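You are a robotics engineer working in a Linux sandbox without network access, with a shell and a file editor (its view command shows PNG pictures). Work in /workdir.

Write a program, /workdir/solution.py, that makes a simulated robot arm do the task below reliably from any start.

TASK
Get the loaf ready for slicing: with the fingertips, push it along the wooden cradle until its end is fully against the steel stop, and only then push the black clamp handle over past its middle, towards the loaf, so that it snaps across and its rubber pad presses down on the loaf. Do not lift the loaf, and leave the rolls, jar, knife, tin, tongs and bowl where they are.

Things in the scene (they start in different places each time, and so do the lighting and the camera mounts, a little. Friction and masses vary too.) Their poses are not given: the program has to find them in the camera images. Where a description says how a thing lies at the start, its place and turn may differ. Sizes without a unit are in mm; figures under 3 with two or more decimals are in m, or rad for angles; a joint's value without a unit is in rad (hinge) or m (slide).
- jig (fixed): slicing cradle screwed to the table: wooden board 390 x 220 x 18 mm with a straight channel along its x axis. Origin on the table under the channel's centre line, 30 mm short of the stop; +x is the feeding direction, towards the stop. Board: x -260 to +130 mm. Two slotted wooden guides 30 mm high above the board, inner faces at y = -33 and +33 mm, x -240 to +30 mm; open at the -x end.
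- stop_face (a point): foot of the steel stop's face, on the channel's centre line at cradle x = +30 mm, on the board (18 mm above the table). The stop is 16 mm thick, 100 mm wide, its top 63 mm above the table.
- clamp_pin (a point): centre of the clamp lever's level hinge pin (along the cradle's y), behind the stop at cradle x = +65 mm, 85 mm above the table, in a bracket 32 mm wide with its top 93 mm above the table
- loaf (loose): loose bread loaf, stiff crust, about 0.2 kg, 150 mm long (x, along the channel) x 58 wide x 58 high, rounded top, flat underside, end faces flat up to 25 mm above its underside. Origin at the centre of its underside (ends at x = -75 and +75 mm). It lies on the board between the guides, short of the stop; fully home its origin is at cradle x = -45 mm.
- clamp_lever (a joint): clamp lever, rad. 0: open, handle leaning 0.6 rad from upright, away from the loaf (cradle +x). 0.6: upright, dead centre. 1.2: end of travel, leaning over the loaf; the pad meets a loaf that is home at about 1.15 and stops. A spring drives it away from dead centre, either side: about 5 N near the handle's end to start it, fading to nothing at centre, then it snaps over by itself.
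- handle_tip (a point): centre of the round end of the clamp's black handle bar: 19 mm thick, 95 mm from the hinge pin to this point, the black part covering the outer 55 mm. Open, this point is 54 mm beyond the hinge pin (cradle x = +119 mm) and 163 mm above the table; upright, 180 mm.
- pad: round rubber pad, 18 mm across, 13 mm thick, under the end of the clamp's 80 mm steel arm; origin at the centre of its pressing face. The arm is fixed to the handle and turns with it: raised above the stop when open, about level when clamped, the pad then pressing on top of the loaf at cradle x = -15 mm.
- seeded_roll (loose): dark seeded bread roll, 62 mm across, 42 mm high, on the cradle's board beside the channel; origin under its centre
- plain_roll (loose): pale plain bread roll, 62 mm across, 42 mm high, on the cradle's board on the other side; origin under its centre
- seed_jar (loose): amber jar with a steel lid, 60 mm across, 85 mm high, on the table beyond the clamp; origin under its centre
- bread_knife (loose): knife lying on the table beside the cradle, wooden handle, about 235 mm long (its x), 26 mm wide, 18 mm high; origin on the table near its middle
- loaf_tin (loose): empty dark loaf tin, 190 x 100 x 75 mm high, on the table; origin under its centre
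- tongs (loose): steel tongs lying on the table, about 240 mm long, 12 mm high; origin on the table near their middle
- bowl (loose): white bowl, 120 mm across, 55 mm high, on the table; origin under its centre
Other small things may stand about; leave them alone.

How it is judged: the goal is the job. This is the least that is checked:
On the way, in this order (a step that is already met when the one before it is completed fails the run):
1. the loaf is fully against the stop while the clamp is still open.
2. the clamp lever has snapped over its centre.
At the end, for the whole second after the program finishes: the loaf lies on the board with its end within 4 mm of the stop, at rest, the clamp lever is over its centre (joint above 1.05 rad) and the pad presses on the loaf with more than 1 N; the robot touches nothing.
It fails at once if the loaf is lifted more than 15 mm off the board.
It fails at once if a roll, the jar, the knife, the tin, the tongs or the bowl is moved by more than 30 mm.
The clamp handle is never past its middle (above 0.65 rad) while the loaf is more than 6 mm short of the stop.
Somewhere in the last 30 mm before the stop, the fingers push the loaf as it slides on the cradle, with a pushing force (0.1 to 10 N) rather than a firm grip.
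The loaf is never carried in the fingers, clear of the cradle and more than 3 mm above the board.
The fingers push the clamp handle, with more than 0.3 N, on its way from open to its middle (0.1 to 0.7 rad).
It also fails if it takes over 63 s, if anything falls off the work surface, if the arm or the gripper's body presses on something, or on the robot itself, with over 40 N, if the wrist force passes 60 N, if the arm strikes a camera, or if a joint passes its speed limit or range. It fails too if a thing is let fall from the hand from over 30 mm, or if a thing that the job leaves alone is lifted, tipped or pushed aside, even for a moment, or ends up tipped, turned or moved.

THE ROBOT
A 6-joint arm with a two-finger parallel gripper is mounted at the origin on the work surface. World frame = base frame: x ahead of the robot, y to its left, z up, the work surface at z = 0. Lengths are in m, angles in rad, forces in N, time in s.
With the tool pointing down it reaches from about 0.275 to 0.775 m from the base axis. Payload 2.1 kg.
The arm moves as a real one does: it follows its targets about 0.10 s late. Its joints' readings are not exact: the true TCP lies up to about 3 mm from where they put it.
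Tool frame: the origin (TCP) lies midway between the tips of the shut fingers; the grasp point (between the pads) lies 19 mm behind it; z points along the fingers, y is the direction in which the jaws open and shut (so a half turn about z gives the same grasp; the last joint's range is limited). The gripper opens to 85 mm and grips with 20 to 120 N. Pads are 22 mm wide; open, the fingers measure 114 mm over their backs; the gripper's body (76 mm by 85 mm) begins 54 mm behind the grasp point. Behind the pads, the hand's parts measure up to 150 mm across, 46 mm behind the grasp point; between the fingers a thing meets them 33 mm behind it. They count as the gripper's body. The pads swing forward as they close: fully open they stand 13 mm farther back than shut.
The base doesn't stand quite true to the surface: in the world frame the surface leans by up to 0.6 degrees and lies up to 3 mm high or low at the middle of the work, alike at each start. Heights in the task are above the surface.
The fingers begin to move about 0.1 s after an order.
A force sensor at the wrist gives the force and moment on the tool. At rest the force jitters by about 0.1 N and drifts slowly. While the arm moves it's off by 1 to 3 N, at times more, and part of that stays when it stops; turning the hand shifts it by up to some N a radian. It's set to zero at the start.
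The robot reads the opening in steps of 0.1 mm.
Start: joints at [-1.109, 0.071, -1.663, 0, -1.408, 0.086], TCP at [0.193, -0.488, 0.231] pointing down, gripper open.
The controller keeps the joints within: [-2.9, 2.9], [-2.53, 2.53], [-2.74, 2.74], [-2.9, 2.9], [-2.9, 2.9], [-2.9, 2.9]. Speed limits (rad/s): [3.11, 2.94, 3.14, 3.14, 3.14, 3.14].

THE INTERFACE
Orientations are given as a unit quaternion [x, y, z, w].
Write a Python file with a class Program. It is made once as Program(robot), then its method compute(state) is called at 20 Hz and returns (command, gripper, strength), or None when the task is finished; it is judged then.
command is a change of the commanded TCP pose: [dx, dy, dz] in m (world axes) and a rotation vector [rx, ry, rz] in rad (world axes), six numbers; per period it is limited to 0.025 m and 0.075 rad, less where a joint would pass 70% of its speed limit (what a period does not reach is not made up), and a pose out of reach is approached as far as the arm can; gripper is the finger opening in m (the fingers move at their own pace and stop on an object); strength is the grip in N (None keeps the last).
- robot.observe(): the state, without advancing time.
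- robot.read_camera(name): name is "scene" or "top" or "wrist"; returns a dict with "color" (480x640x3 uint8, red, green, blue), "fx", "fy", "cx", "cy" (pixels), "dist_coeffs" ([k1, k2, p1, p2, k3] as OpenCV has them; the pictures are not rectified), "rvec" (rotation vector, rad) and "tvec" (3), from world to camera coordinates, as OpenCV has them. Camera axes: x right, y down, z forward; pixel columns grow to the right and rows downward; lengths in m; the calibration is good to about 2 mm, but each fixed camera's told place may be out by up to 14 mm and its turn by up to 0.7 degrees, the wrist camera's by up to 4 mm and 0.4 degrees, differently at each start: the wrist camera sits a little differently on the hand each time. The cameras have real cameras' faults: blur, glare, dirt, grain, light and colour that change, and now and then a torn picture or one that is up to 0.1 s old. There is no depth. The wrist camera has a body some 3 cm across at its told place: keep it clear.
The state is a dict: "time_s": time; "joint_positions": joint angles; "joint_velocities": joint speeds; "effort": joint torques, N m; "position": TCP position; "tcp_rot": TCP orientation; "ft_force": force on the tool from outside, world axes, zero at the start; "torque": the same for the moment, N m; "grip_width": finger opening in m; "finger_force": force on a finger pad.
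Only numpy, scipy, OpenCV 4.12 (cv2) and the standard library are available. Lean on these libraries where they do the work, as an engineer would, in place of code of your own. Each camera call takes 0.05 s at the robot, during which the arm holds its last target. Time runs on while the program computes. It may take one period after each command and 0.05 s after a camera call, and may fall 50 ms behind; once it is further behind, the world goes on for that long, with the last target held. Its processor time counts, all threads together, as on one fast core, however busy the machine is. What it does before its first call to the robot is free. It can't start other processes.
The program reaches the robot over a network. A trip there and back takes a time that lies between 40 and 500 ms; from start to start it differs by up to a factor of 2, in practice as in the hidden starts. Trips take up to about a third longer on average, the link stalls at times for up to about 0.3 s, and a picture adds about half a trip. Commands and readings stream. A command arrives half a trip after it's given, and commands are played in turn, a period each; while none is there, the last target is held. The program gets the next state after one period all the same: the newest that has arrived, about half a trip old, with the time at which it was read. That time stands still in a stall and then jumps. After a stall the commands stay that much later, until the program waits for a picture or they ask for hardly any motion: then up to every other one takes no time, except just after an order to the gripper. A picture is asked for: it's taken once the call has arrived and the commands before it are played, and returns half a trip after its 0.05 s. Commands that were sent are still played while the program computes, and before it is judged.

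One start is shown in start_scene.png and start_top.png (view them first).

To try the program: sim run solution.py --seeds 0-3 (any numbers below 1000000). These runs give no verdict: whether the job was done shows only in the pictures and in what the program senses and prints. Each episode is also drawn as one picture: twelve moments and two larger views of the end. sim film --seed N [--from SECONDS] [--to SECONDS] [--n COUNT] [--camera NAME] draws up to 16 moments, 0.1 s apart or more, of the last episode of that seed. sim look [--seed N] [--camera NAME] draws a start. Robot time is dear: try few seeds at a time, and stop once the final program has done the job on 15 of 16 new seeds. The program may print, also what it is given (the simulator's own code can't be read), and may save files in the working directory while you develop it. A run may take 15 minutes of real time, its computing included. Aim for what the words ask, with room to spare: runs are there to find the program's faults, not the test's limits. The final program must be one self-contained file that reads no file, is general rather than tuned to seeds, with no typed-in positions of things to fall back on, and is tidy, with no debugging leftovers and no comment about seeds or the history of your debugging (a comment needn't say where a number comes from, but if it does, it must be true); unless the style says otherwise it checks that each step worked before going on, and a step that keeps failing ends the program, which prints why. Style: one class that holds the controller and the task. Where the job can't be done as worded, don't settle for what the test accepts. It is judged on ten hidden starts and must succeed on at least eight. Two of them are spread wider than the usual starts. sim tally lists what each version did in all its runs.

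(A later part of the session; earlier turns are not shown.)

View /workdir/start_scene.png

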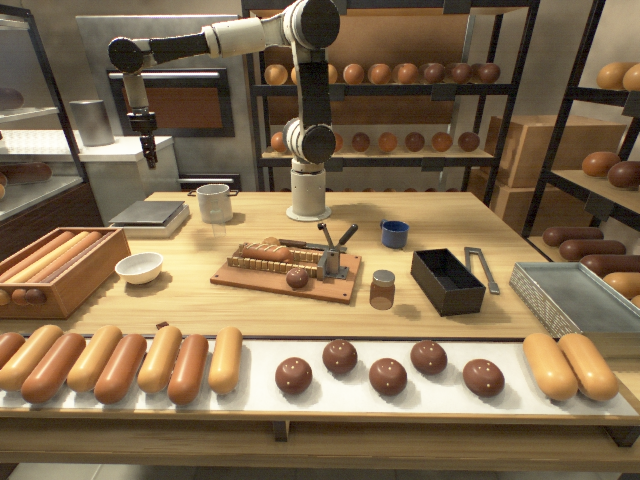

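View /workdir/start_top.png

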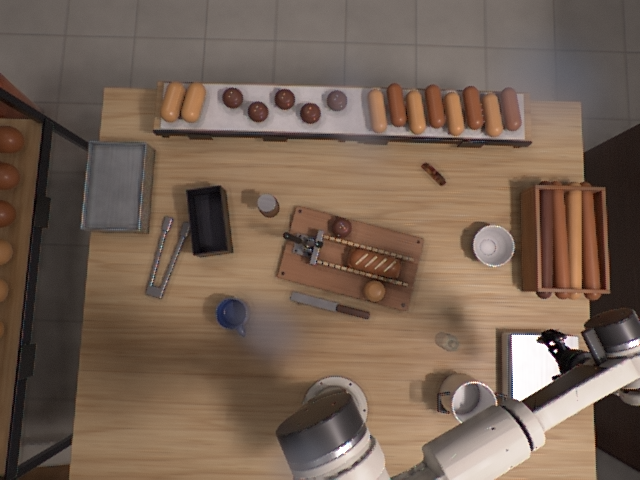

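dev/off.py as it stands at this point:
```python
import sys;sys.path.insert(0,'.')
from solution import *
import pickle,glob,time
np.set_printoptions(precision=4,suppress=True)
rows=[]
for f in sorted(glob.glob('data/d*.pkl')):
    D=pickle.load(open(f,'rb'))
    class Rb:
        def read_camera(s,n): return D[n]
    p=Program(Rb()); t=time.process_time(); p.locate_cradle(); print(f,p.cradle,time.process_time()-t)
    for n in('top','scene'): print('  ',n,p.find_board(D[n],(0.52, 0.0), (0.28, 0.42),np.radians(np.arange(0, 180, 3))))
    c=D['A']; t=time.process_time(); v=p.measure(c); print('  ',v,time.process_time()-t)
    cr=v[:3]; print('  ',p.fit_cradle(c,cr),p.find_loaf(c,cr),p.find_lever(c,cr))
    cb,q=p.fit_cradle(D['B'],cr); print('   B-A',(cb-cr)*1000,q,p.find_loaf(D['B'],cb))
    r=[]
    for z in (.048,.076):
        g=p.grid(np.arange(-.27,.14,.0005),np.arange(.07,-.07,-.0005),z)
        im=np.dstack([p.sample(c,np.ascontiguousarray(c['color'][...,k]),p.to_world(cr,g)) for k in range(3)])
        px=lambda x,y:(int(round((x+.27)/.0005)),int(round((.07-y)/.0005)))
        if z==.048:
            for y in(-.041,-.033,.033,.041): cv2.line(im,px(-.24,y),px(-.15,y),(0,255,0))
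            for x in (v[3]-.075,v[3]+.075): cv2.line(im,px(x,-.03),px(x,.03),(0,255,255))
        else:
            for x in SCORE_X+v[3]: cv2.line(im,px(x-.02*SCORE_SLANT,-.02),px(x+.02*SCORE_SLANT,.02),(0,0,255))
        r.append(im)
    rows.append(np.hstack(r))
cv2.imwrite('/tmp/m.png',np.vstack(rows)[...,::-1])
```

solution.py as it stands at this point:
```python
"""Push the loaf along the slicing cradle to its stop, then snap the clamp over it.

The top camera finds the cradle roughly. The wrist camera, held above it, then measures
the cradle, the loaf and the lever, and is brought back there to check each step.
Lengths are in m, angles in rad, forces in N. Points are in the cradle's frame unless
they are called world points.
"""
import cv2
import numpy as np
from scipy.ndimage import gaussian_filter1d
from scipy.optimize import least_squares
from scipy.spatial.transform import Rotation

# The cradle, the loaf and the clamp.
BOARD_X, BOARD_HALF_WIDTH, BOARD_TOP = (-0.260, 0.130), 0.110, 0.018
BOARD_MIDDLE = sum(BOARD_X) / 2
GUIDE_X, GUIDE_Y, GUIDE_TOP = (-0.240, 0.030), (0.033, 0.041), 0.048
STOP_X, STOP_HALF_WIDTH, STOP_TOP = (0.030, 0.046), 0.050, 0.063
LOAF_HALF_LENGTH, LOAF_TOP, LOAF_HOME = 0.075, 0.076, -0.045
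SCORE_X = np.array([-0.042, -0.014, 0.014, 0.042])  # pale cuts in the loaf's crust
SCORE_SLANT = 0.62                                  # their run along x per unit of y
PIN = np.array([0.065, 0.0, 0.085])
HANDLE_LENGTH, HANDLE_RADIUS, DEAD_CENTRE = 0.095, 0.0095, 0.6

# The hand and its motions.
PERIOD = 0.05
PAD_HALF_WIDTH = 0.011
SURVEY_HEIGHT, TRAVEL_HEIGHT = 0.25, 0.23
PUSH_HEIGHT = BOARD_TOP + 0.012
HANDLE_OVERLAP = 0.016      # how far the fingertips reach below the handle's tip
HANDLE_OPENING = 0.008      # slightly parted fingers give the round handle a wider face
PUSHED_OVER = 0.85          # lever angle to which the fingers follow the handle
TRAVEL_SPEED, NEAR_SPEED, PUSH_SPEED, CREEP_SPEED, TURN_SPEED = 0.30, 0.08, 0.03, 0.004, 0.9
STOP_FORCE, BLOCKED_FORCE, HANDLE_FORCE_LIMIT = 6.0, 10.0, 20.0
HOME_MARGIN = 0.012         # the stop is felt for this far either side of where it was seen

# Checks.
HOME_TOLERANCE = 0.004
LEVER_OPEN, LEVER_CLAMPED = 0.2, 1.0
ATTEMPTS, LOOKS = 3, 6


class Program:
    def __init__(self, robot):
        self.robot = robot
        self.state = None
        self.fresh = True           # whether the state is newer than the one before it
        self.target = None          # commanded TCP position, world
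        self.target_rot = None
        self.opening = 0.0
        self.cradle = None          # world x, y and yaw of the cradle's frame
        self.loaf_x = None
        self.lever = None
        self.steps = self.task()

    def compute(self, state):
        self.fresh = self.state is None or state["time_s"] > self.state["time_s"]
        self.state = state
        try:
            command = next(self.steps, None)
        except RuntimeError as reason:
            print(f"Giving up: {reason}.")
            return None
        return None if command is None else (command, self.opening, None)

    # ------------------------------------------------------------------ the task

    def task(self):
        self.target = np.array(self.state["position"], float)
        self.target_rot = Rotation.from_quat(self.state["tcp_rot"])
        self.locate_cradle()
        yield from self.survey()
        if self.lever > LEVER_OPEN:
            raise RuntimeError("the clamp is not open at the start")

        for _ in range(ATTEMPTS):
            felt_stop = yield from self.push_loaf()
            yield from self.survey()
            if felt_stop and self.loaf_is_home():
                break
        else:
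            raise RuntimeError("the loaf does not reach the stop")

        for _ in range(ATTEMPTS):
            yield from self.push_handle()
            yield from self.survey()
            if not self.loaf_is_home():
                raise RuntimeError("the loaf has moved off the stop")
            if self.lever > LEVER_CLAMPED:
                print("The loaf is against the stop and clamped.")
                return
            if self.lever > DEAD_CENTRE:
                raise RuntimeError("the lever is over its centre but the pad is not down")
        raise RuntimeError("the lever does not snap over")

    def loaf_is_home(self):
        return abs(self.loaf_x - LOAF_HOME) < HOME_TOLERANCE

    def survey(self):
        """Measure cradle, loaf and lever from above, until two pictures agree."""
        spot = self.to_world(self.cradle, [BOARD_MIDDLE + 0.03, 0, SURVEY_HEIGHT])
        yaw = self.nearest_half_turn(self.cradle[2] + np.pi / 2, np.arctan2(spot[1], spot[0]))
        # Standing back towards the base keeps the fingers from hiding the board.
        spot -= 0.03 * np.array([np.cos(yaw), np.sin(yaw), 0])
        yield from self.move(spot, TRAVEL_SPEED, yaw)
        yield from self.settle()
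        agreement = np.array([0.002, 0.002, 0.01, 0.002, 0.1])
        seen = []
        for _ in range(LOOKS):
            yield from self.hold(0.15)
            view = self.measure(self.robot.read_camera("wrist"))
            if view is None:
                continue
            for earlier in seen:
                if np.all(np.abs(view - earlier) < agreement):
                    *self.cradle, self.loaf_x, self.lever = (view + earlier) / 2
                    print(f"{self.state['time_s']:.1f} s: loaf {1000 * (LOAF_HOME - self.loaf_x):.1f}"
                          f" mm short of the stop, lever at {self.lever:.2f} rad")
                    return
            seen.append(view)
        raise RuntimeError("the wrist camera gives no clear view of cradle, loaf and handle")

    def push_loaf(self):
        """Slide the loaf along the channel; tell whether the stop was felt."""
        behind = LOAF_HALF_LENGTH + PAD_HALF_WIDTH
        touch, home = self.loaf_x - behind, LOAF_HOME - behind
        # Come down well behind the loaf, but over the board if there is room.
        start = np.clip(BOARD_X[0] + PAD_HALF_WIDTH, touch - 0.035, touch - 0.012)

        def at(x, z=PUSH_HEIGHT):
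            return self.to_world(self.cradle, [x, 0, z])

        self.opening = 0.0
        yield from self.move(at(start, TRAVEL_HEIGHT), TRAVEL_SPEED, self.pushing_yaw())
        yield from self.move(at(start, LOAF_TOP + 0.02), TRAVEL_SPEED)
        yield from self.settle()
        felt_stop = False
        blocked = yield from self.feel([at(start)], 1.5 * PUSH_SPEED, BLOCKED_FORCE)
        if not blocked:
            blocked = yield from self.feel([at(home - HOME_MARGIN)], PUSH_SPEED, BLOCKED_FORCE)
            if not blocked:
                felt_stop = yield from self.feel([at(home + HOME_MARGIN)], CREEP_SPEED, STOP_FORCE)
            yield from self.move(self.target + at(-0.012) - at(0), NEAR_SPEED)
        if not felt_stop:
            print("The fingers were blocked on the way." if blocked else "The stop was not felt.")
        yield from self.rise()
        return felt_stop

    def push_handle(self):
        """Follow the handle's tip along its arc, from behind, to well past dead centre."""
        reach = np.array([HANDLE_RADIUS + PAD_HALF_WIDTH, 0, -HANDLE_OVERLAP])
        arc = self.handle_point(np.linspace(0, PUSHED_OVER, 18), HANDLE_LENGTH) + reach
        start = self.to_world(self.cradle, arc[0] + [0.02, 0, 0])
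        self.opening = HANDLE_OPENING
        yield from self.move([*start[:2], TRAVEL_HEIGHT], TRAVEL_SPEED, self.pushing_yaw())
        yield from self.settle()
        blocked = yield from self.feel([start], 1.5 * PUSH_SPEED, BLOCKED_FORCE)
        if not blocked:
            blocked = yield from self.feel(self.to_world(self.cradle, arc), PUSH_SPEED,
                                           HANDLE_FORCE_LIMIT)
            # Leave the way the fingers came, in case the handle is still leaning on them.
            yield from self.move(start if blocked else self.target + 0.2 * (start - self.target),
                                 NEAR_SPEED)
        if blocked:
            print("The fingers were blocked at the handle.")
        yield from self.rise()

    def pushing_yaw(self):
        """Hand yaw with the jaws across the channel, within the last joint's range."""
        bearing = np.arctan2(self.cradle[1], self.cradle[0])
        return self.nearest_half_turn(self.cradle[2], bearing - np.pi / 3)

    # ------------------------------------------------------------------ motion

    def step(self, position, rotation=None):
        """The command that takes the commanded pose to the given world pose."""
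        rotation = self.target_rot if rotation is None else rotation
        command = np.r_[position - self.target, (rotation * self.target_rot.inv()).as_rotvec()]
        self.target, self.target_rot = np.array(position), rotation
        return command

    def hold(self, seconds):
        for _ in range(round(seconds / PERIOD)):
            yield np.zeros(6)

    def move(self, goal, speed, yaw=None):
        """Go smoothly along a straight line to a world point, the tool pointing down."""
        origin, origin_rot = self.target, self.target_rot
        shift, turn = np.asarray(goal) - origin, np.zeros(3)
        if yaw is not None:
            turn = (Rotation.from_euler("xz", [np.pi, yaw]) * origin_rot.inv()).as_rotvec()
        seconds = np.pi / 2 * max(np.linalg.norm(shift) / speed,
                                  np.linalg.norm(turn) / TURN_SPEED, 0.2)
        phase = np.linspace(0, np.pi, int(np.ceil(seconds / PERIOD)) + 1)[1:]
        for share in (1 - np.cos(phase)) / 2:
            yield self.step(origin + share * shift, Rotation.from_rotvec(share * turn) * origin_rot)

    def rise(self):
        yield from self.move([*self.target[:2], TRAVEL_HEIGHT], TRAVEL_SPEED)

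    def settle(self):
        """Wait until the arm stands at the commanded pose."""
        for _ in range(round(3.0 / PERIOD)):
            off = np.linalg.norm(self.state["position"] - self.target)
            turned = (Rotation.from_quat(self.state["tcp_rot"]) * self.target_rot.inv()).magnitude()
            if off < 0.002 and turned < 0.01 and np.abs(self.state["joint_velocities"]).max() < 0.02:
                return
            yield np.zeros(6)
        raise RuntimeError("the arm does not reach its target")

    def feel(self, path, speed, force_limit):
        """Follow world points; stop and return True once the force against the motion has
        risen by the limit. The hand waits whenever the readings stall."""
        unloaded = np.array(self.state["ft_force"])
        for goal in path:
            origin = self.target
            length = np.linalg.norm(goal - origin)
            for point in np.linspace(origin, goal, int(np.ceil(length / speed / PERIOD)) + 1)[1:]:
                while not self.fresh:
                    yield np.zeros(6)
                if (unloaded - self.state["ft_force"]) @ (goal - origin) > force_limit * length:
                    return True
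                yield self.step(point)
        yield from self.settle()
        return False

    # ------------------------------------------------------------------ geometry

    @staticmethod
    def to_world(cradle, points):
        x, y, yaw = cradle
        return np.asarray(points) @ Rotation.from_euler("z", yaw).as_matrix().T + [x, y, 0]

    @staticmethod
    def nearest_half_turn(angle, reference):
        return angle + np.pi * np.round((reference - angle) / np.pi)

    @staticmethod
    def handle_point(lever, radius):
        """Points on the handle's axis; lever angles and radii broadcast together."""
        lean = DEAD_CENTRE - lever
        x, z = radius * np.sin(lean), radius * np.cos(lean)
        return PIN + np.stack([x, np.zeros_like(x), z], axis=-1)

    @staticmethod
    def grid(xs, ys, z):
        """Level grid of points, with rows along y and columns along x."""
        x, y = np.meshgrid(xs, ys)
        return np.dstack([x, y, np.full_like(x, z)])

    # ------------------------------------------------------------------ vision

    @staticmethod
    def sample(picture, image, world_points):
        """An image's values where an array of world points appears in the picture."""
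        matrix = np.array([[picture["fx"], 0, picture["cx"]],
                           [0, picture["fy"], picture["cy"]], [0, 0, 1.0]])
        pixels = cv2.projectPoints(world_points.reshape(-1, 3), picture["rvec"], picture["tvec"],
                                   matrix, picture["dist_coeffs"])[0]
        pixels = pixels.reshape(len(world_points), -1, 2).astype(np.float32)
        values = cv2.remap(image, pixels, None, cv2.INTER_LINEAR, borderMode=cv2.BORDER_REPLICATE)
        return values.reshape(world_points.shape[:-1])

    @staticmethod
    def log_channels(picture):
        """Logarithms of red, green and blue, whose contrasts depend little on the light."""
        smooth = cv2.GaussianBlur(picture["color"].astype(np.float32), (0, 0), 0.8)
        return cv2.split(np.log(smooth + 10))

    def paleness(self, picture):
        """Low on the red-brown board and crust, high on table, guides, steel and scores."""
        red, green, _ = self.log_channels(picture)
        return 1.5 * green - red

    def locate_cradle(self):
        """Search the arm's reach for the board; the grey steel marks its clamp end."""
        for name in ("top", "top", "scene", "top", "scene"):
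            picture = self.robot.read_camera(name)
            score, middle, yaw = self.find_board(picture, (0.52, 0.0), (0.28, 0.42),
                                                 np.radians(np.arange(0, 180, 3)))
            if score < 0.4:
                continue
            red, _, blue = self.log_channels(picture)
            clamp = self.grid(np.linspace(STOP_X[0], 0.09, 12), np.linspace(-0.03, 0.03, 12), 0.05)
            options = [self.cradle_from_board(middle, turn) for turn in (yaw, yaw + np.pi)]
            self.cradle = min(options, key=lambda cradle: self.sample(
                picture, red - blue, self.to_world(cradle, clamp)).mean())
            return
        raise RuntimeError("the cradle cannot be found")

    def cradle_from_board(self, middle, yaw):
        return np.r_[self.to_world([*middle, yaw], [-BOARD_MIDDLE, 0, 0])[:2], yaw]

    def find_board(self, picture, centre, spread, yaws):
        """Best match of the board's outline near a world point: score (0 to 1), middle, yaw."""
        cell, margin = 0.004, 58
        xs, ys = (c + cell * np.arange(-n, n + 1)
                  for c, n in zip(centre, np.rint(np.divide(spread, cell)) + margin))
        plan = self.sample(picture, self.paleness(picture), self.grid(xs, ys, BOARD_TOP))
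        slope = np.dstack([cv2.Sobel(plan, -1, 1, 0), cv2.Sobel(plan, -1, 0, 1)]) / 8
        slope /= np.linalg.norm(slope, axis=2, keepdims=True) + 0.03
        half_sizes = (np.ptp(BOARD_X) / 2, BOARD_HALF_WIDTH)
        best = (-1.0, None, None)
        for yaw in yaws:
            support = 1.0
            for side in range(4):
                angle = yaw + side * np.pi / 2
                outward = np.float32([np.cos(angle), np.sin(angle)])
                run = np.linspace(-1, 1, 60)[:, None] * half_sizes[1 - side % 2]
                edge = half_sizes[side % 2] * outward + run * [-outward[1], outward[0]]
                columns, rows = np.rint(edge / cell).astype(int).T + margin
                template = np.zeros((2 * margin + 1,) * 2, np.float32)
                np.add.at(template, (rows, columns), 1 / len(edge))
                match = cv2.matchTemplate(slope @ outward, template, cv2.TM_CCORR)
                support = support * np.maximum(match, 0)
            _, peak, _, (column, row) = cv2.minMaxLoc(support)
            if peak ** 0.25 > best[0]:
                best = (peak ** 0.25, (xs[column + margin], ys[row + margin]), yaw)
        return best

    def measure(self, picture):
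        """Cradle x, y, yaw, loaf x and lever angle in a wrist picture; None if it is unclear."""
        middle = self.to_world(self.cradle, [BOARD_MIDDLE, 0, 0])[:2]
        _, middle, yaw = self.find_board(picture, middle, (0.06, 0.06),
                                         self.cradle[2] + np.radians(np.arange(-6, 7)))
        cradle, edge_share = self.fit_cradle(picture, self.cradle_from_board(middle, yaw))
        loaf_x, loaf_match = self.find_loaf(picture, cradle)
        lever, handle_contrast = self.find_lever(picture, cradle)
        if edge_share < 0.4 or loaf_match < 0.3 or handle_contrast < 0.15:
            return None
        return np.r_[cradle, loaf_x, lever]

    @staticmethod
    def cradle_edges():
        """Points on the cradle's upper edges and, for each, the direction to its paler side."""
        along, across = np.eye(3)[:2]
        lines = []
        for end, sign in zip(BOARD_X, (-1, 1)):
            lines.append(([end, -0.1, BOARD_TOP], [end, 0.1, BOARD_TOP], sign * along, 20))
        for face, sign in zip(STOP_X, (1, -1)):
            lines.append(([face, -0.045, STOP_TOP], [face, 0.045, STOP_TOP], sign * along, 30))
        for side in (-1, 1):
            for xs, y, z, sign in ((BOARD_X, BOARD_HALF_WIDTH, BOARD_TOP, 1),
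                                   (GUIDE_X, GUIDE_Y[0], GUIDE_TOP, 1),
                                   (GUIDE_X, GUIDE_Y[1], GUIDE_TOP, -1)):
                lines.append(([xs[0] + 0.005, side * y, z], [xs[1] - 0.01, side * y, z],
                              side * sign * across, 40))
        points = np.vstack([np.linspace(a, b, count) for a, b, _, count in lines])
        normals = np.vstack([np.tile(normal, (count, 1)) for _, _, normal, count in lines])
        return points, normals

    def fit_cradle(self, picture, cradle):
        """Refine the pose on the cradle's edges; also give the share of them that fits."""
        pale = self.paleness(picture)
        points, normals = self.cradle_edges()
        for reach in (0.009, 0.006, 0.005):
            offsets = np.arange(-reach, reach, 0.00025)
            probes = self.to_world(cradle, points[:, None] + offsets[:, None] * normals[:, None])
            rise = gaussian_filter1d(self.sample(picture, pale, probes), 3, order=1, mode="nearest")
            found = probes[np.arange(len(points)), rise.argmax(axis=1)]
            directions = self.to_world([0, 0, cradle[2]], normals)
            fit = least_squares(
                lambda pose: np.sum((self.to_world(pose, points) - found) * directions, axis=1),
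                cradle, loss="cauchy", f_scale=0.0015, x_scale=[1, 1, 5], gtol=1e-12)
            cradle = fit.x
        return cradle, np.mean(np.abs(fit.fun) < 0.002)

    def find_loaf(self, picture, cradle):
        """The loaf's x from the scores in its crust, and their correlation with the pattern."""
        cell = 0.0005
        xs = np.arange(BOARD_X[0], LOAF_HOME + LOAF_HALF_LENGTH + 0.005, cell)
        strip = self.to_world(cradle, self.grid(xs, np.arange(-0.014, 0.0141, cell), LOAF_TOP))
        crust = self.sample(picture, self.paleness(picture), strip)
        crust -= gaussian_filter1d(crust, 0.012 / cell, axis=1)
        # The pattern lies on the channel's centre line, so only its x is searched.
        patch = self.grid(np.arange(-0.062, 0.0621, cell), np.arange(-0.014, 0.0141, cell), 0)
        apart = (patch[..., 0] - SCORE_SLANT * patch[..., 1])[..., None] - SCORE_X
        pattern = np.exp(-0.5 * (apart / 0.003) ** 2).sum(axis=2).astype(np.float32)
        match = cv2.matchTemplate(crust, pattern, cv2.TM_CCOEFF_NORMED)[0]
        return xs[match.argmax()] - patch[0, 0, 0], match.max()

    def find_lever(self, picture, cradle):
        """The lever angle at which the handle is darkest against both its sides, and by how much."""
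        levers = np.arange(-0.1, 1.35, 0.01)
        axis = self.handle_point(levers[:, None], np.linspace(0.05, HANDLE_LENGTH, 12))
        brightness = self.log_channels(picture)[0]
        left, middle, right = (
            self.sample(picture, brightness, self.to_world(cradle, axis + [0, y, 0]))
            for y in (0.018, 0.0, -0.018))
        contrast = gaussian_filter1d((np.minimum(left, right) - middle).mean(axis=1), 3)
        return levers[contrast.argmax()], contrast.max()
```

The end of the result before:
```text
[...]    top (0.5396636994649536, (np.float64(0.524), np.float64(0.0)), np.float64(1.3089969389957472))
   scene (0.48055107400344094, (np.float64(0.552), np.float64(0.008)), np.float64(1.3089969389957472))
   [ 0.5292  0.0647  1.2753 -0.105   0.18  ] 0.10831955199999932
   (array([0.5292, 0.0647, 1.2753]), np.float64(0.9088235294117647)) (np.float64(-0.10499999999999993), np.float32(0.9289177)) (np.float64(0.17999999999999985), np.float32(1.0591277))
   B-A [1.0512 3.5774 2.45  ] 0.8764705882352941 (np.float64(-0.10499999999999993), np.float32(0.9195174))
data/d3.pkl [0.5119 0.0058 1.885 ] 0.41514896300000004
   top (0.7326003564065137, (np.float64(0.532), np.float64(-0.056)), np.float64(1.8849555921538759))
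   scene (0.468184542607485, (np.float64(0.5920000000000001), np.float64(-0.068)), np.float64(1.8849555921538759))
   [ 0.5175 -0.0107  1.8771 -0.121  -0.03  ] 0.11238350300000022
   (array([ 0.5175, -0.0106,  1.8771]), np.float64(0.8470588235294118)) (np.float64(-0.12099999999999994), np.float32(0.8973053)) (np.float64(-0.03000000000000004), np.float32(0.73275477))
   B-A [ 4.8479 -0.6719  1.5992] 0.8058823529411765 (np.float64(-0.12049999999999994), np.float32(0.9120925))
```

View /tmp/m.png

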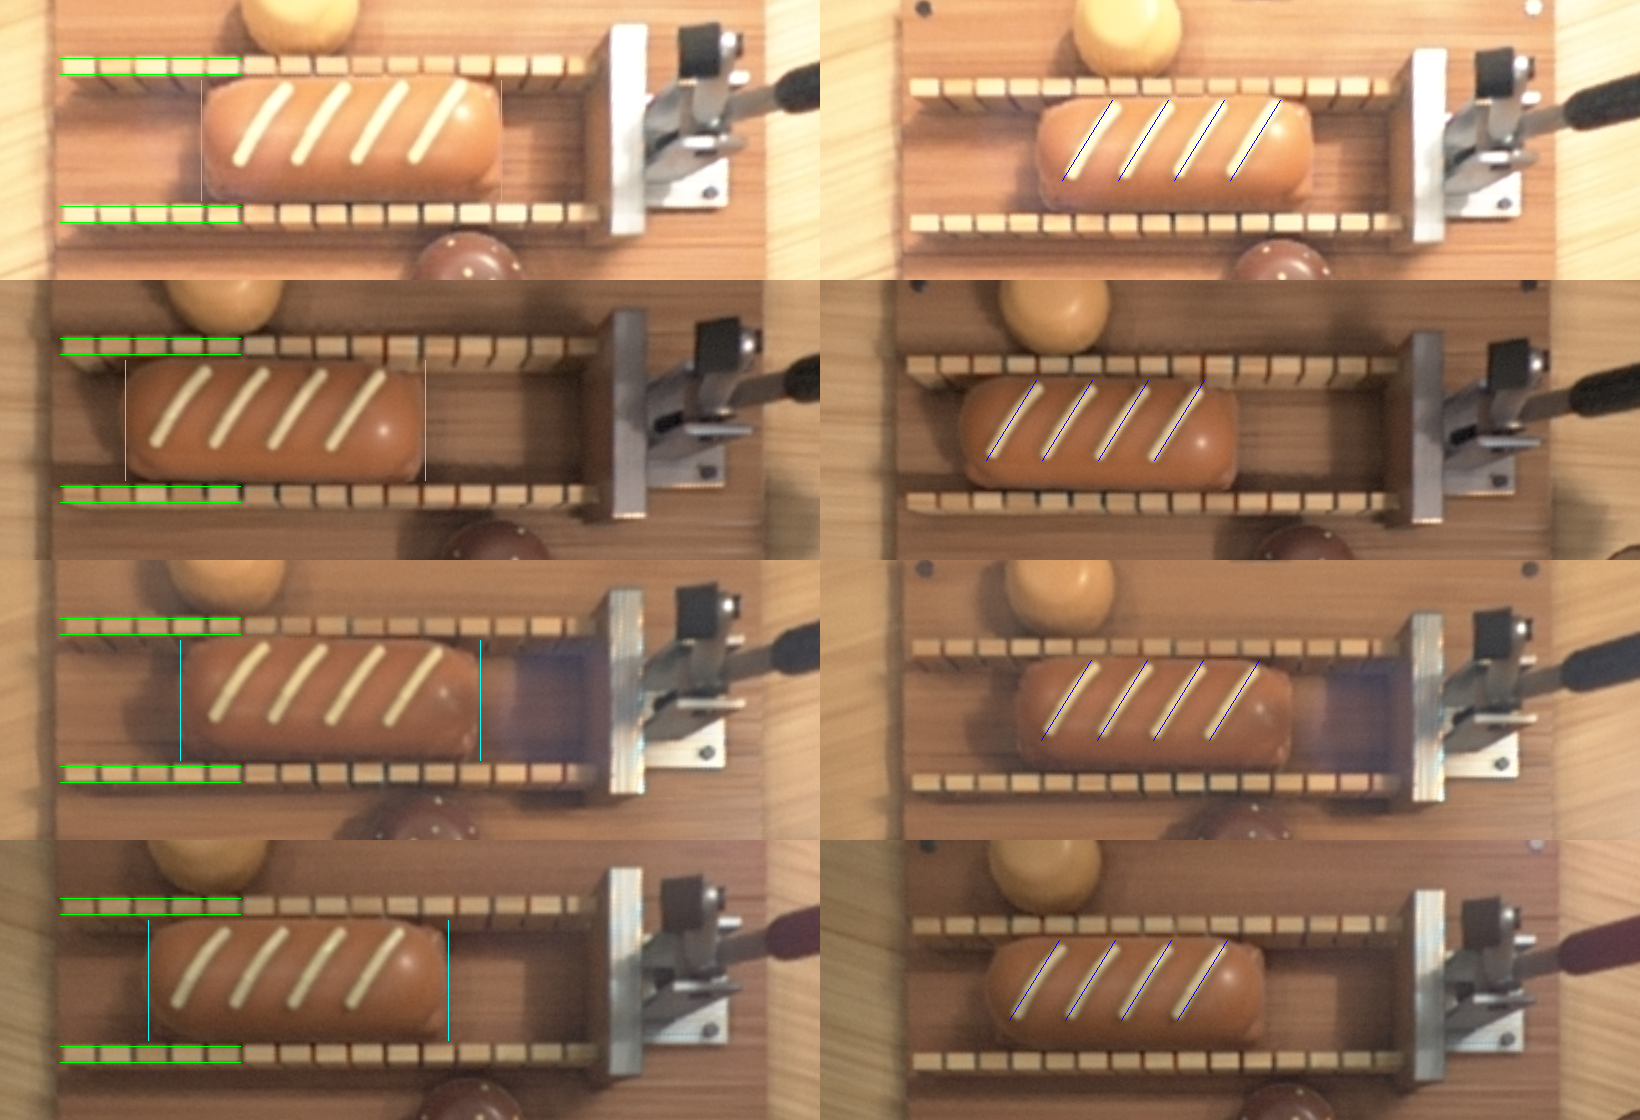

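```bash
cd /workdir; python3 - <<'E'
s=open('solution.py').read()
i=s.index('    def find_loaf(')
s=s[:i]+'''    def find_loaf(self, picture, cradle):
        """The loaf's x from the scores in its crust, and their correlation with the pattern."""
        cell = 0.0005
        xs = np.arange(BOARD_X[0], LOAF_HOME + LOAF_HALF_LENGTH + 0.005, cell)
        strip = self.grid(xs, np.arange(-0.028, 0.0281, cell), SCORE_HEIGHT)
        crust = self.sample(picture, self.paleness(picture), self.to_world(cradle, strip))
        crust -= gaussian_filter1d(crust, 0.012 / cell, axis=1)
        patch = self.grid(np.arange(-0.062, 0.0621, cell), np.arange(-0.023, 0.0231, cell), 0)
        x, y = patch[..., :1], patch[..., 1:2]
        nearest_y = np.clip(y, -SCORE_HALF_SPAN, SCORE_HALF_SPAN)
        apart = np.hypot(x - SCORE_X - SCORE_SLANT * nearest_y, y - nearest_y)
        pattern = np.exp(-0.5 * (apart / 0.0025) ** 2).sum(axis=2).astype(np.float32)
        match = cv2.matchTemplate(crust, pattern, cv2.TM_CCOEFF_NORMED)
        _, peak, _, (column, _) = cv2.minMaxLoc(match)
        return xs[column] - x[0, 0, 0], peak

    def find_lever(self, picture, cradle):
        """The lever angle whose handle outline best matches a dark bar, and its score (to 1)."""
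        levers = np.arange(-0.05, 1.3, 0.01)
        # The outline is a half circle round the tip and a straight run down either side.
        run = np.linspace(0.05, HANDLE_LENGTH, 6)[:-1]
        radii = np.r_[run, np.full(13, HANDLE_LENGTH), run]
        bearings = np.pi / 2 * np.r_[-np.ones(5), np.linspace(-1, 1, 13), np.ones(5)][:, None]
        axis = self.to_world(cradle, self.handle_point(levers[:, None], radii))
        sight = axis + Rotation.from_rotvec(picture["rvec"]).inv().apply(picture["tvec"])
        sideways = np.cross(sight, axis - self.to_world(cradle, PIN))
        sideways, onwards = (v / np.linalg.norm(v, axis=2, keepdims=True)
                             for v in (sideways, np.cross(sideways, sight)))
        outwards = np.cos(bearings) * onwards + np.sin(bearings) * sideways
        red = self.log_channels(picture)[0]
        inside, outside = (self.sample(picture, red, axis + scale * HANDLE_RADIUS * outwards)
                           for scale in (0.65, 1.35))
        score = gaussian_filter1d(np.tanh((outside - inside) / 0.5).mean(axis=1), 2)
        return levers[score.argmax()], score.max()
'''
s=s.replace('''SCORE_X = np.array([-0.042, -0.014, 0.014, 0.042])  # pale cuts in the loaf's crust
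SCORE_SLANT = 0.62                                  # their run along x per unit of y
''','''SCORE_X = np.array([-0.042, -0.014, 0.014, 0.042])  # pale cuts in the loaf's crust
SCORE_SLANT = 0.62                                  # their run along x per unit of y
SCORE_HALF_SPAN, SCORE_HEIGHT = 0.0165, 0.074
''').replace('handle_contrast < 0.15','handle_match < 0.3').replace('handle_contrast','handle_match').replace('LEVER_OPEN, LEVER_CLAMPED = 0.2, 1.0','LEVER_OPEN, LEVER_CLAMPED = 0.3, 1.05')
open('solution.py','w').write(s)
E
python3 dev/off.py | grep -v -e top -e scene
cat > dev/logtail.py <<'E'

import pickle,os
_Base=Program
class Program(_Base):
    def __init__(s,robot):
        outer=s; s.D={'pics':[],'log':[]}
        class Rb:
            def read_camera(r,n):
                c=robot.read_camera(n); outer.D['pics'].append((n,outer.state['time_s'],None if outer.cradle is None else np.array(outer.cradle),c)); return c
        super().__init__(Rb())
    def compute(s,st):
        o=super().compute(st)
        s.D['log'].append(np.r_[st['time_s'],st['position'],s.target,st['ft_force'],s.cradle if s.cradle is not None else [0,0,0],st['joint_positions']])
        if o is None:
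            f='data/r%d_%d.pkl'%(len(os.listdir('data')),abs(s.cradle[1])*1e4 if s.cradle is not None else 0); pickle.dump(s.D,open(f,'wb')); print(f,np.round(s.cradle,3))
        return o
E
cat solution.py dev/logtail.py > dev/logged.py; sim run dev/logged.py --seeds 0-1
```

```text
data/d0.pkl [ 0.5713 -0.0633  1.2043] 0.424009133
   [ 0.5567 -0.0594  1.2271 -0.094   0.05  ] 0.1418504949999999
   (array([ 0.5567, -0.0594,  1.227 ]), np.float64(0.8470588235294118)) (np.float64(-0.09399999999999992), 0.8316566944122314) (np.float64(0.05000000000000002), np.float32(0.9388989))
   B-A [ 2.6168  1.3296 -0.0661] 0.7970588235294118 (np.float64(-0.09349999999999992), 0.8629429936408997)
data/d1.pkl [ 0.5406 -0.1031  1.6232] 0.366667761
   [ 0.5399 -0.0892  1.6238 -0.1335  0.04  ] 0.1307787300000003
   (array([ 0.5399, -0.0892,  1.6238]), np.float64(0.8176470588235294)) (np.float64(-0.13349999999999995), 0.8834972977638245) (np.float64(0.04000000000000002), np.float32(0.976752))
   B-A [-0.002  -0.8158  0.4349] 0.7382352941176471 (np.float64(-0.13249999999999995), 0.886974036693573)
data/d2.pkl [0.5408 0.0628 1.309 ] 0.3602065880000005
   [ 0.5292  0.0647  1.2753 -0.105   0.08  ] 0.12533822800000038
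   (array([0.5292, 0.0647, 1.2753]), np.float64(0.9088235294117647)) (np.float64(-0.10499999999999993), 0.8855637311935425) (np.float64(0.08000000000000003), np.float32(0.88173))
   B-A [1.0512 3.5774 2.45  ] 0.8764705882352941 (np.float64(-0.10449999999999993), 0.8815462589263916)
data/d3.pkl [0.5119 0.0058 1.885 ] 0.3737377049999999
   [ 0.5175 -0.0107  1.8771 -0.1215  0.05  ] 0.12345019600000029
   (array([ 0.5175, -0.0106,  1.8771]), np.float64(0.8470588235294118)) (np.float64(-0.12149999999999994), 0.8728674054145813) (np.float64(0.05000000000000002), np.float32(0.8706213))
   B-A [ 4.8479 -0.6719  1.5992] 0.8058823529411765 (np.float64(-0.12049999999999994), 0.8928627967834473)
seed 0: ran (37.23 s, 0.37 s of it while the program computed)
  peaks (forces smoothed over 0.04 s; joint_speed as a share of its limit): {'wrist_N': 8.71, 'joint_speed': 0.33}
  printed:
    3.9 s: loaf 49.0 mm short of the stop, lever at 0.06 rad
    21.0 s: loaf -1.0 mm short of the stop, lever at 0.07 rad
    35.7 s: loaf -1.0 mm short of the stop, lever at 1.13 rad
    The loaf is against the stop and clamped.
    data/r5_597.pkl [ 0.557 -0.06   1.227]
seed 1: ran (36.51 s, 0.5 s of it while the program computed)
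  peaks (forces smoothed over 0.04 s; joint_speed as a share of its limit): {'wrist_N': 11.16, 'joint_speed': 0.35}
  printed:
    3.9 s: loaf 76.5 mm short of the stop, lever at 0.06 rad
    21.1 s: loaf -1.5 mm short of the stop, lever at 0.07 rad
    35.0 s: loaf -1.5 mm short of the stop, lever at 1.13 rad
    The loaf is against the stop and clamped.
    data/r4_110.pkl [ 0.517 -0.011  1.878]
seed 0 drawn, picture: /workdir/pics/film_7_0.png
seed 1 drawn, picture: /workdir/pics/film_7_1.png
2 run
```

View /workdir/pics/film_7_0.png

```bash
cd /workdir; cat > dev/trace.py <<'E'
import sys,pickle,numpy as np
from scipy.spatial.transform import Rotation as R
np.set_printoptions(precision=1,suppress=True,linewidth=150)
L=np.array(pickle.load(open(sys.argv[1],'rb'))['log'])
for i,l in enumerate(L):
    Ri=R.from_euler('z',-l[12]); o=np.r_[l[10:12],0]
    p=Ri.apply(l[1:4]-o)*1000; t=Ri.apply(l[4:7]-o)*1000; f=Ri.apply(l[7:10])
    if p[2]<200 and (i%4==0 or (-134<p[0]<-127 and p[2]<40)): print('%.2f'%l[0],p,t,f)
E
python3 dev/trace.py data/r4_110.pkl
```

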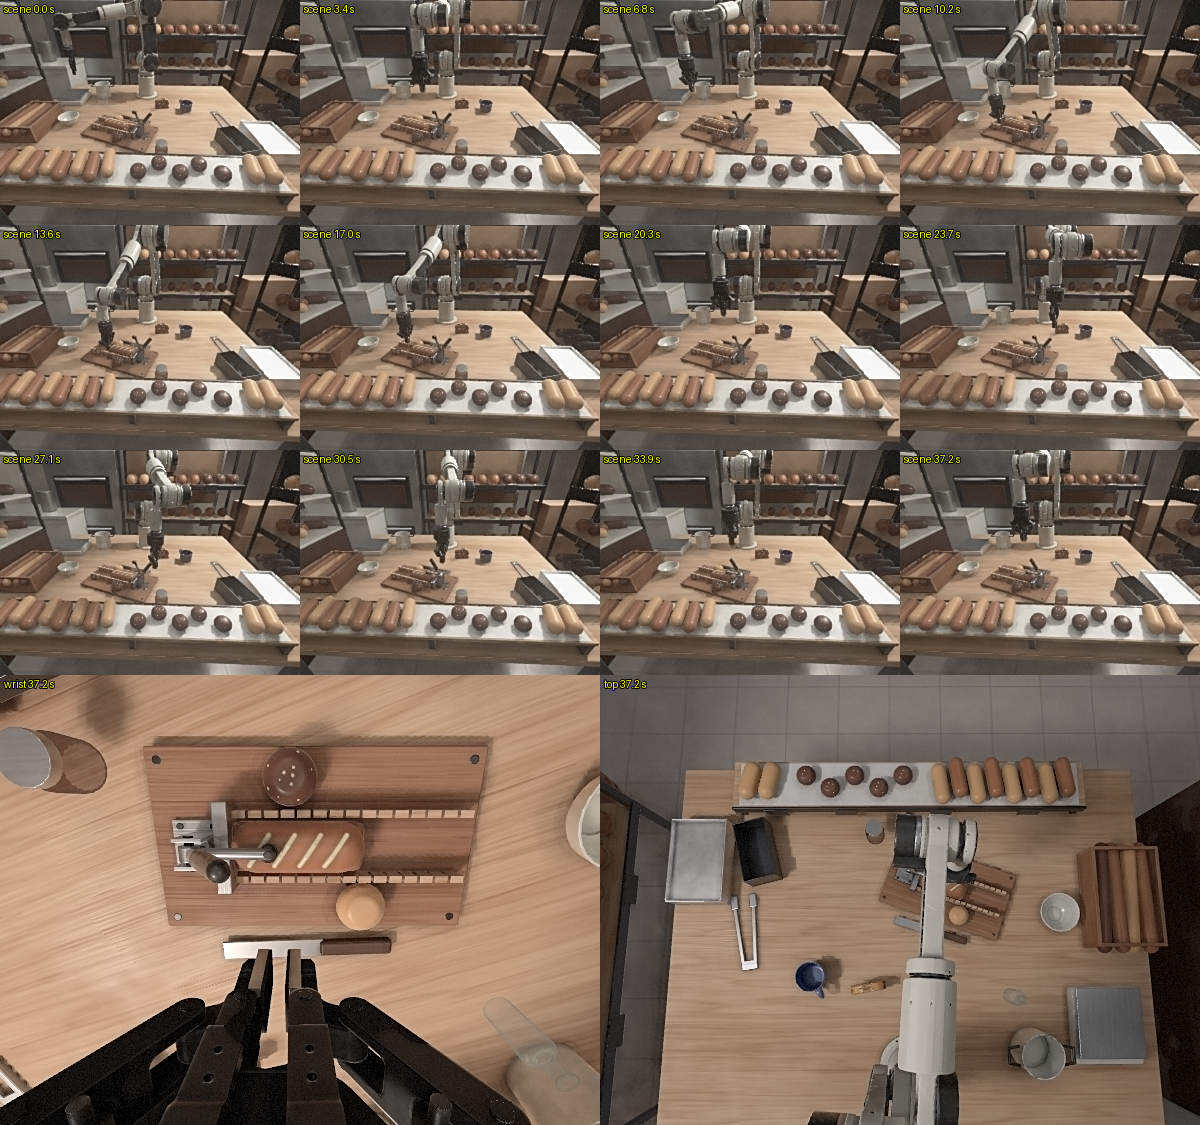

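```text
7.37 [-242.9   -0.3  173.1] [-242.5   -0.   118.2] [-0.   1.4  1.2]
7.56 [-242.3    0.4  122.1] [-242.5   -0.    96. ] [-0.3  0.8 -1.1]
7.76 [-242.     0.8   95.9] [-242.5   -0.    96. ] [-0.7  0.2 -0.1]
7.97 [-242.7   -0.    96.5] [-242.5   -0.    89.4] [-0.2 -0.3  0.3]
8.16 [-243.2   -0.7   92.2] [-242.5   -0.    80.6] [-0.1 -0.7 -0. ]
8.37 [-242.7   -0.1   81.3] [-242.5   -0.    71.8] [0.2 0.5 0.6]
8.57 [-242.7   -0.1   72.5] [-242.5   -0.    63. ] [ 0.2  0.2 -0.2]
8.76 [-242.7   -0.    64. ] [-242.5   -0.    54.2] [-0.  -0.5 -0. ]
8.97 [-242.7   -0.    54.8] [-242.5   -0.    45.4] [-0.2  0.3 -0.2]
9.16 [-242.7   -0.    46.4] [-242.5   -0.    36.6] [0.  0.  0.5]
9.37 [-242.7   -0.    37.2] [-242.5   -0.    30. ] [-0.4  0.2  0.2]
9.56 [-242.5    0.3   30. ] [-241.    0.   30.] [ 0.4 -0.4  0. ]
9.76 [-241.9    0.5   29.6] [-235.1    0.    30. ] [-0.2  0.   0.5]
9.96 [-235.9    0.2   30.3] [-229.1   -0.    30. ] [ 0.   0.3 -0.1]
10.16 [-229.7   -0.    30.5] [-223.2    0.    30. ] [-0.2  0.1  0.5]
10.36 [-223.8   -0.    30.4] [-217.3   -0.    30. ] [-0.2 -0.3  0.2]
10.57 [-217.6   -0.    30.4] [-211.3    0.    30. ] [ 0.2 -0.1 -0.6]
10.75 [-212.2    0.    30.4] [-205.4    0.    30. ] [ 0.1 -0.2 -0.3]
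10.96 [-206.    -0.    30.4] [-199.4    0.    30. ] [-0.2 -0.2  0.4]
11.17 [-199.8    0.    30.4] [-193.5   -0.    30. ] [-0.8 -0.1 -0.5]
11.36 [-194.1   -0.    30.4] [-187.6   -0.    30. ] [-0.4 -0.5 -0.4]
11.57 [-187.9   -0.    30.4] [-181.6   -0.    30. ] [-0.6  0.1 -0.9]
11.76 [-182.2   -0.    30.4] [-175.7   -0.    30. ] [-0.7 -0.4 -0.5]
11.96 [-176.3   -0.    30.4] [-169.7   -0.    30. ] [-0.9 -0.3 -0.1]
12.17 [-170.1   -0.    30.4] [-163.8   -0.    30. ] [-0.2 -0.1 -0.9]
12.37 [-164.2   -0.    30.4] [-157.9   -0.    30. ] [-0.7  0.2 -0.7]
12.56 [-158.4    0.    30.4] [-151.9   -0.    30. ] [-0.6 -0.4 -0.2]
12.76 [-152.5   -0.    30.4] [-146.   -0.   30.] [-0.3  0.5  0.3]
12.96 [-146.6   -0.    30.4] [-143.    0.   30.] [-0.3 -0.4 -0. ]
13.16 [-143.    -0.2   30.6] [-142.6   -0.    30. ] [-0.3  0.3 -0.1]
13.36 [-143.    -0.1   30.5] [-141.8   -0.    30. ] [-0.6 -0.3  0.6]
13.56 [-142.3    0.1   30.4] [-141.   -0.   30.] [-0.8 -0.1  1. ]
13.76 [-141.3    0.    30.4] [-140.2   -0.    30. ] [-0.6 -0.1  0.5]
13.97 [-140.4    0.    30.4] [-139.4   -0.    30. ] [-0.4  0.1 -0.3]
14.17 [-139.6    0.    30.4] [-138.6   -0.    30. ] [-0.7 -0.3  0.2]
14.36 [-138.8    0.    30.4] [-137.8   -0.    30. ] [-0.4  0.2 -0.1]
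14.56 [-138.     0.    30.4] [-137.   -0.   30.] [-0.1 -0.  -0.7]
14.76 [-137.2    0.    30.4] [-136.2   -0.    30. ] [-0.1 -0.3 -0.7]
14.96 [-136.5   -0.    30.4] [-135.4   -0.    30. ] [-0.4  0.  -0.7]
15.17 [-135.6   -0.    30.4] [-134.6   -0.    30. ] [-0.5  0.3 -0.5]
15.36 [-134.9   -0.    30.4] [-133.8   -0.    30. ] [-0.6 -0.  -0.7]
15.53 [-134.2   -0.    30.4] [-133.   -0.   30.] [-0.5 -0.  -0.7]
15.61 [-133.9   -0.    30.4] [-132.8   -0.    30. ] [-0.5  0.  -0.7]
15.66 [-133.7   -0.    30.4] [-132.6    0.    30. ] [-0.4  0.1 -0.8]
15.71 [-133.6   -0.    30.4] [-132.4    0.    30. ] [-0.4  0.4 -0.8]
15.76 [-133.5   -0.    30.4] [-132.2   -0.    30. ] [-0.4  0.1 -0.8]
15.81 [-133.3   -0.    30.4] [-132.   -0.   30.] [-0.4 -0.1 -0.5]
15.86 [-133.1   -0.    30.4] [-131.8    0.    30. ] [-0.4  0.4 -0.6]
15.91 [-132.9   -0.    30.4] [-131.6    0.    30. ] [-0.2  0.1 -0.6]
15.97 [-132.7   -0.    30.4] [-131.4   -0.    30. ] [-0.4  0.3 -0.4]
16.01 [-132.5   -0.    30.4] [-131.2   -0.    30. ] [-0.7  0.3 -0.5]
16.06 [-132.4   -0.1   30.4] [-131.    0.   30.] [-2.7 -0.1 -1.4]
16.11 [-132.4   -0.2   30.5] [-130.8    0.    30. ] [-3.9  0.  -1.1]
16.16 [-132.4   -0.2   30.5] [-130.6   -0.    30. ] [-4.7 -0.5 -1.4]
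16.21 [-132.4   -0.2   30.6] [-131.2    0.    30. ] [-6.2 -0.4 -1.4]
16.27 [-132.4   -0.3   30.7] [-132.9    0.    30. ] [-6.9 -0.7 -1.4]
16.31 [-132.4   -0.3   30.7] [-135.3   -0.    30. ] [-7.7 -0.8 -1.4]
16.36 [-132.4   -0.4   30.8] [-137.9    0.    30. ] [-8.7 -0.9 -1.6]
16.42 [-132.3   -0.4   30.9] [-140.3    0.    30. ] [-8.5 -1.  -1.5]
16.46 [-132.4   -0.4   30.9] [-142.    0.   30.] [-7.2 -0.7 -1.6]
16.50 [-132.5   -0.2   30.8] [-142.6    0.    30. ] [-0.3  0.4 -0.4]
16.55 [-133.3   -0.    30.8] [-142.6    0.    31.1] [ 0.8  0.6 -0.4]
16.77 [-142.6    0.2   30.3] [-142.6    0.    56.7] [-0.5  0.  -0.2]
16.96 [-142.3    1.5   42.6] [-142.6    0.   107.7] [-0.4 -0.4  0.5]
17.16 [-142.9    0.4   87.7] [-142.6    0.   166.5] [ 1.  -1.1 -0.4]
17.36 [-143.1   -0.1  146.5] [-142.6    0.   212.6] [-1.5  0.3 -1.9]
25.12 [159.   -0.  197.5] [159.1  -0.  187.6] [-0.3 -0.5  0.6]
25.32 [159.   -0.  188.6] [159.1  -0.  178.7] [-0.1 -0.4  0.5]
25.52 [159.   -0.  179.3] [159.1  -0.  169.7] [-0.2 -0.1 -0.5]
25.72 [159.   -0.  170.7] [159.1  -0.  160.8] [-0.5 -0.2 -0.4]
25.93 [159.   -0.  161.4] [159.1  -0.  151.9] [ 0.2 -0.7  0.3]
26.12 [159.   -0.  152.5] [159.1  -0.  147.4] [ 0.3 -0.1 -0.4]
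26.32 [158.9   0.3 147.4] [156.3  -0.  147.4] [-0.1 -0.4  0.1]
26.52 [156.7   0.2 147.4] [150.6   0.  147.4] [-0.  -0.4 -0.1]
26.72 [150.6   0.4 147.4] [144.9  -0.  147.4] [0.3 0.4 0. ]
26.80 [148.2   0.3 147.6] [142.    0.  147.4] [-0.2  0.6  0.4]
27.12 [142.2  -0.  148. ] [137.1   0.  148.7] [-0.1  0.   0.3]
27.32 [137.9  -0.3 148.4] [133.1   0.  151.2] [-0.1 -0.2 -0.1]
27.52 [134.3  -0.1 150.3] [128.9  -0.  153.5] [ 3.5 -0.3  0.3]
27.72 [130.1  -0.1 153.2] [124.7  -0.  155.5] [ 4.6 -0.2  1.2]
27.92 [125.9  -0.2 155.7] [120.3  -0.  157.4] [6.  0.5 4.3]
28.12 [121.7  -0.3 157.9] [115.8   0.  159. ] [7.1 0.4 8. ]
28.32 [117.3  -0.4 159.8] [111.3   0.  160.4] [6.6 1.2 9.3]
28.52 [112.4  -0.3 161.3] [106.7  -0.  161.6] [5.  1.1 7.5]
28.72 [107.9  -0.3 162.5] [102.   -0.  162.5] [3.3 0.9 5.1]
28.93 [102.9  -0.2 163.4] [ 97.3   0.  163.2] [2.3 0.3 2.8]
29.12 [ 98.3  -0.1 163.6] [ 92.6   0.  163.7] [ 1.6 -0.9  1.5]
29.32 [ 93.6   0.  164. ] [ 87.9  -0.  163.9] [ 0.7 -0.   1.1]
29.52 [ 88.9   0.  164.2] [ 83.1  -0.  163.9] [ 0.6 -0.5  0.3]
29.73 [ 83.9   0.1 164.3] [ 78.4  -0.  163.7] [ 0.3 -0.2  0.1]
29.92 [ 79.4   0.2 164.2] [ 73.7   0.  163.2] [-0.5  0.1  0.3]
30.12 [ 74.7   0.3 163.8] [ 69.    0.  162.5] [0.2 0.3 0.2]
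30.32 [ 69.8   0.1 163.1] [ 64.3   0.  161.6] [ 0.2 -0.3 -0.1]
30.52 [ 65.1   0.  162.2] [ 62.   0. 161.] [-0.1 -0.1 -0. ]
30.72 [ 61.6   0.1 161.4] [ 62.7  -0.  160.9] [ 0.3 -0.2  0.1]
30.92 [ 62.1  -0.1 161.3] [ 75.4   0.  159.2] [-0.7 -0.4 -0.2]
31.12 [ 74.4  -0.1 159.5] [ 81.4   0.  161. ] [-0.5 -0.2 -0.4]
31.32 [ 81.9   0.8 161.2] [ 81.4   0.  207.9] [ 0.3  0.5 -1.7]
```

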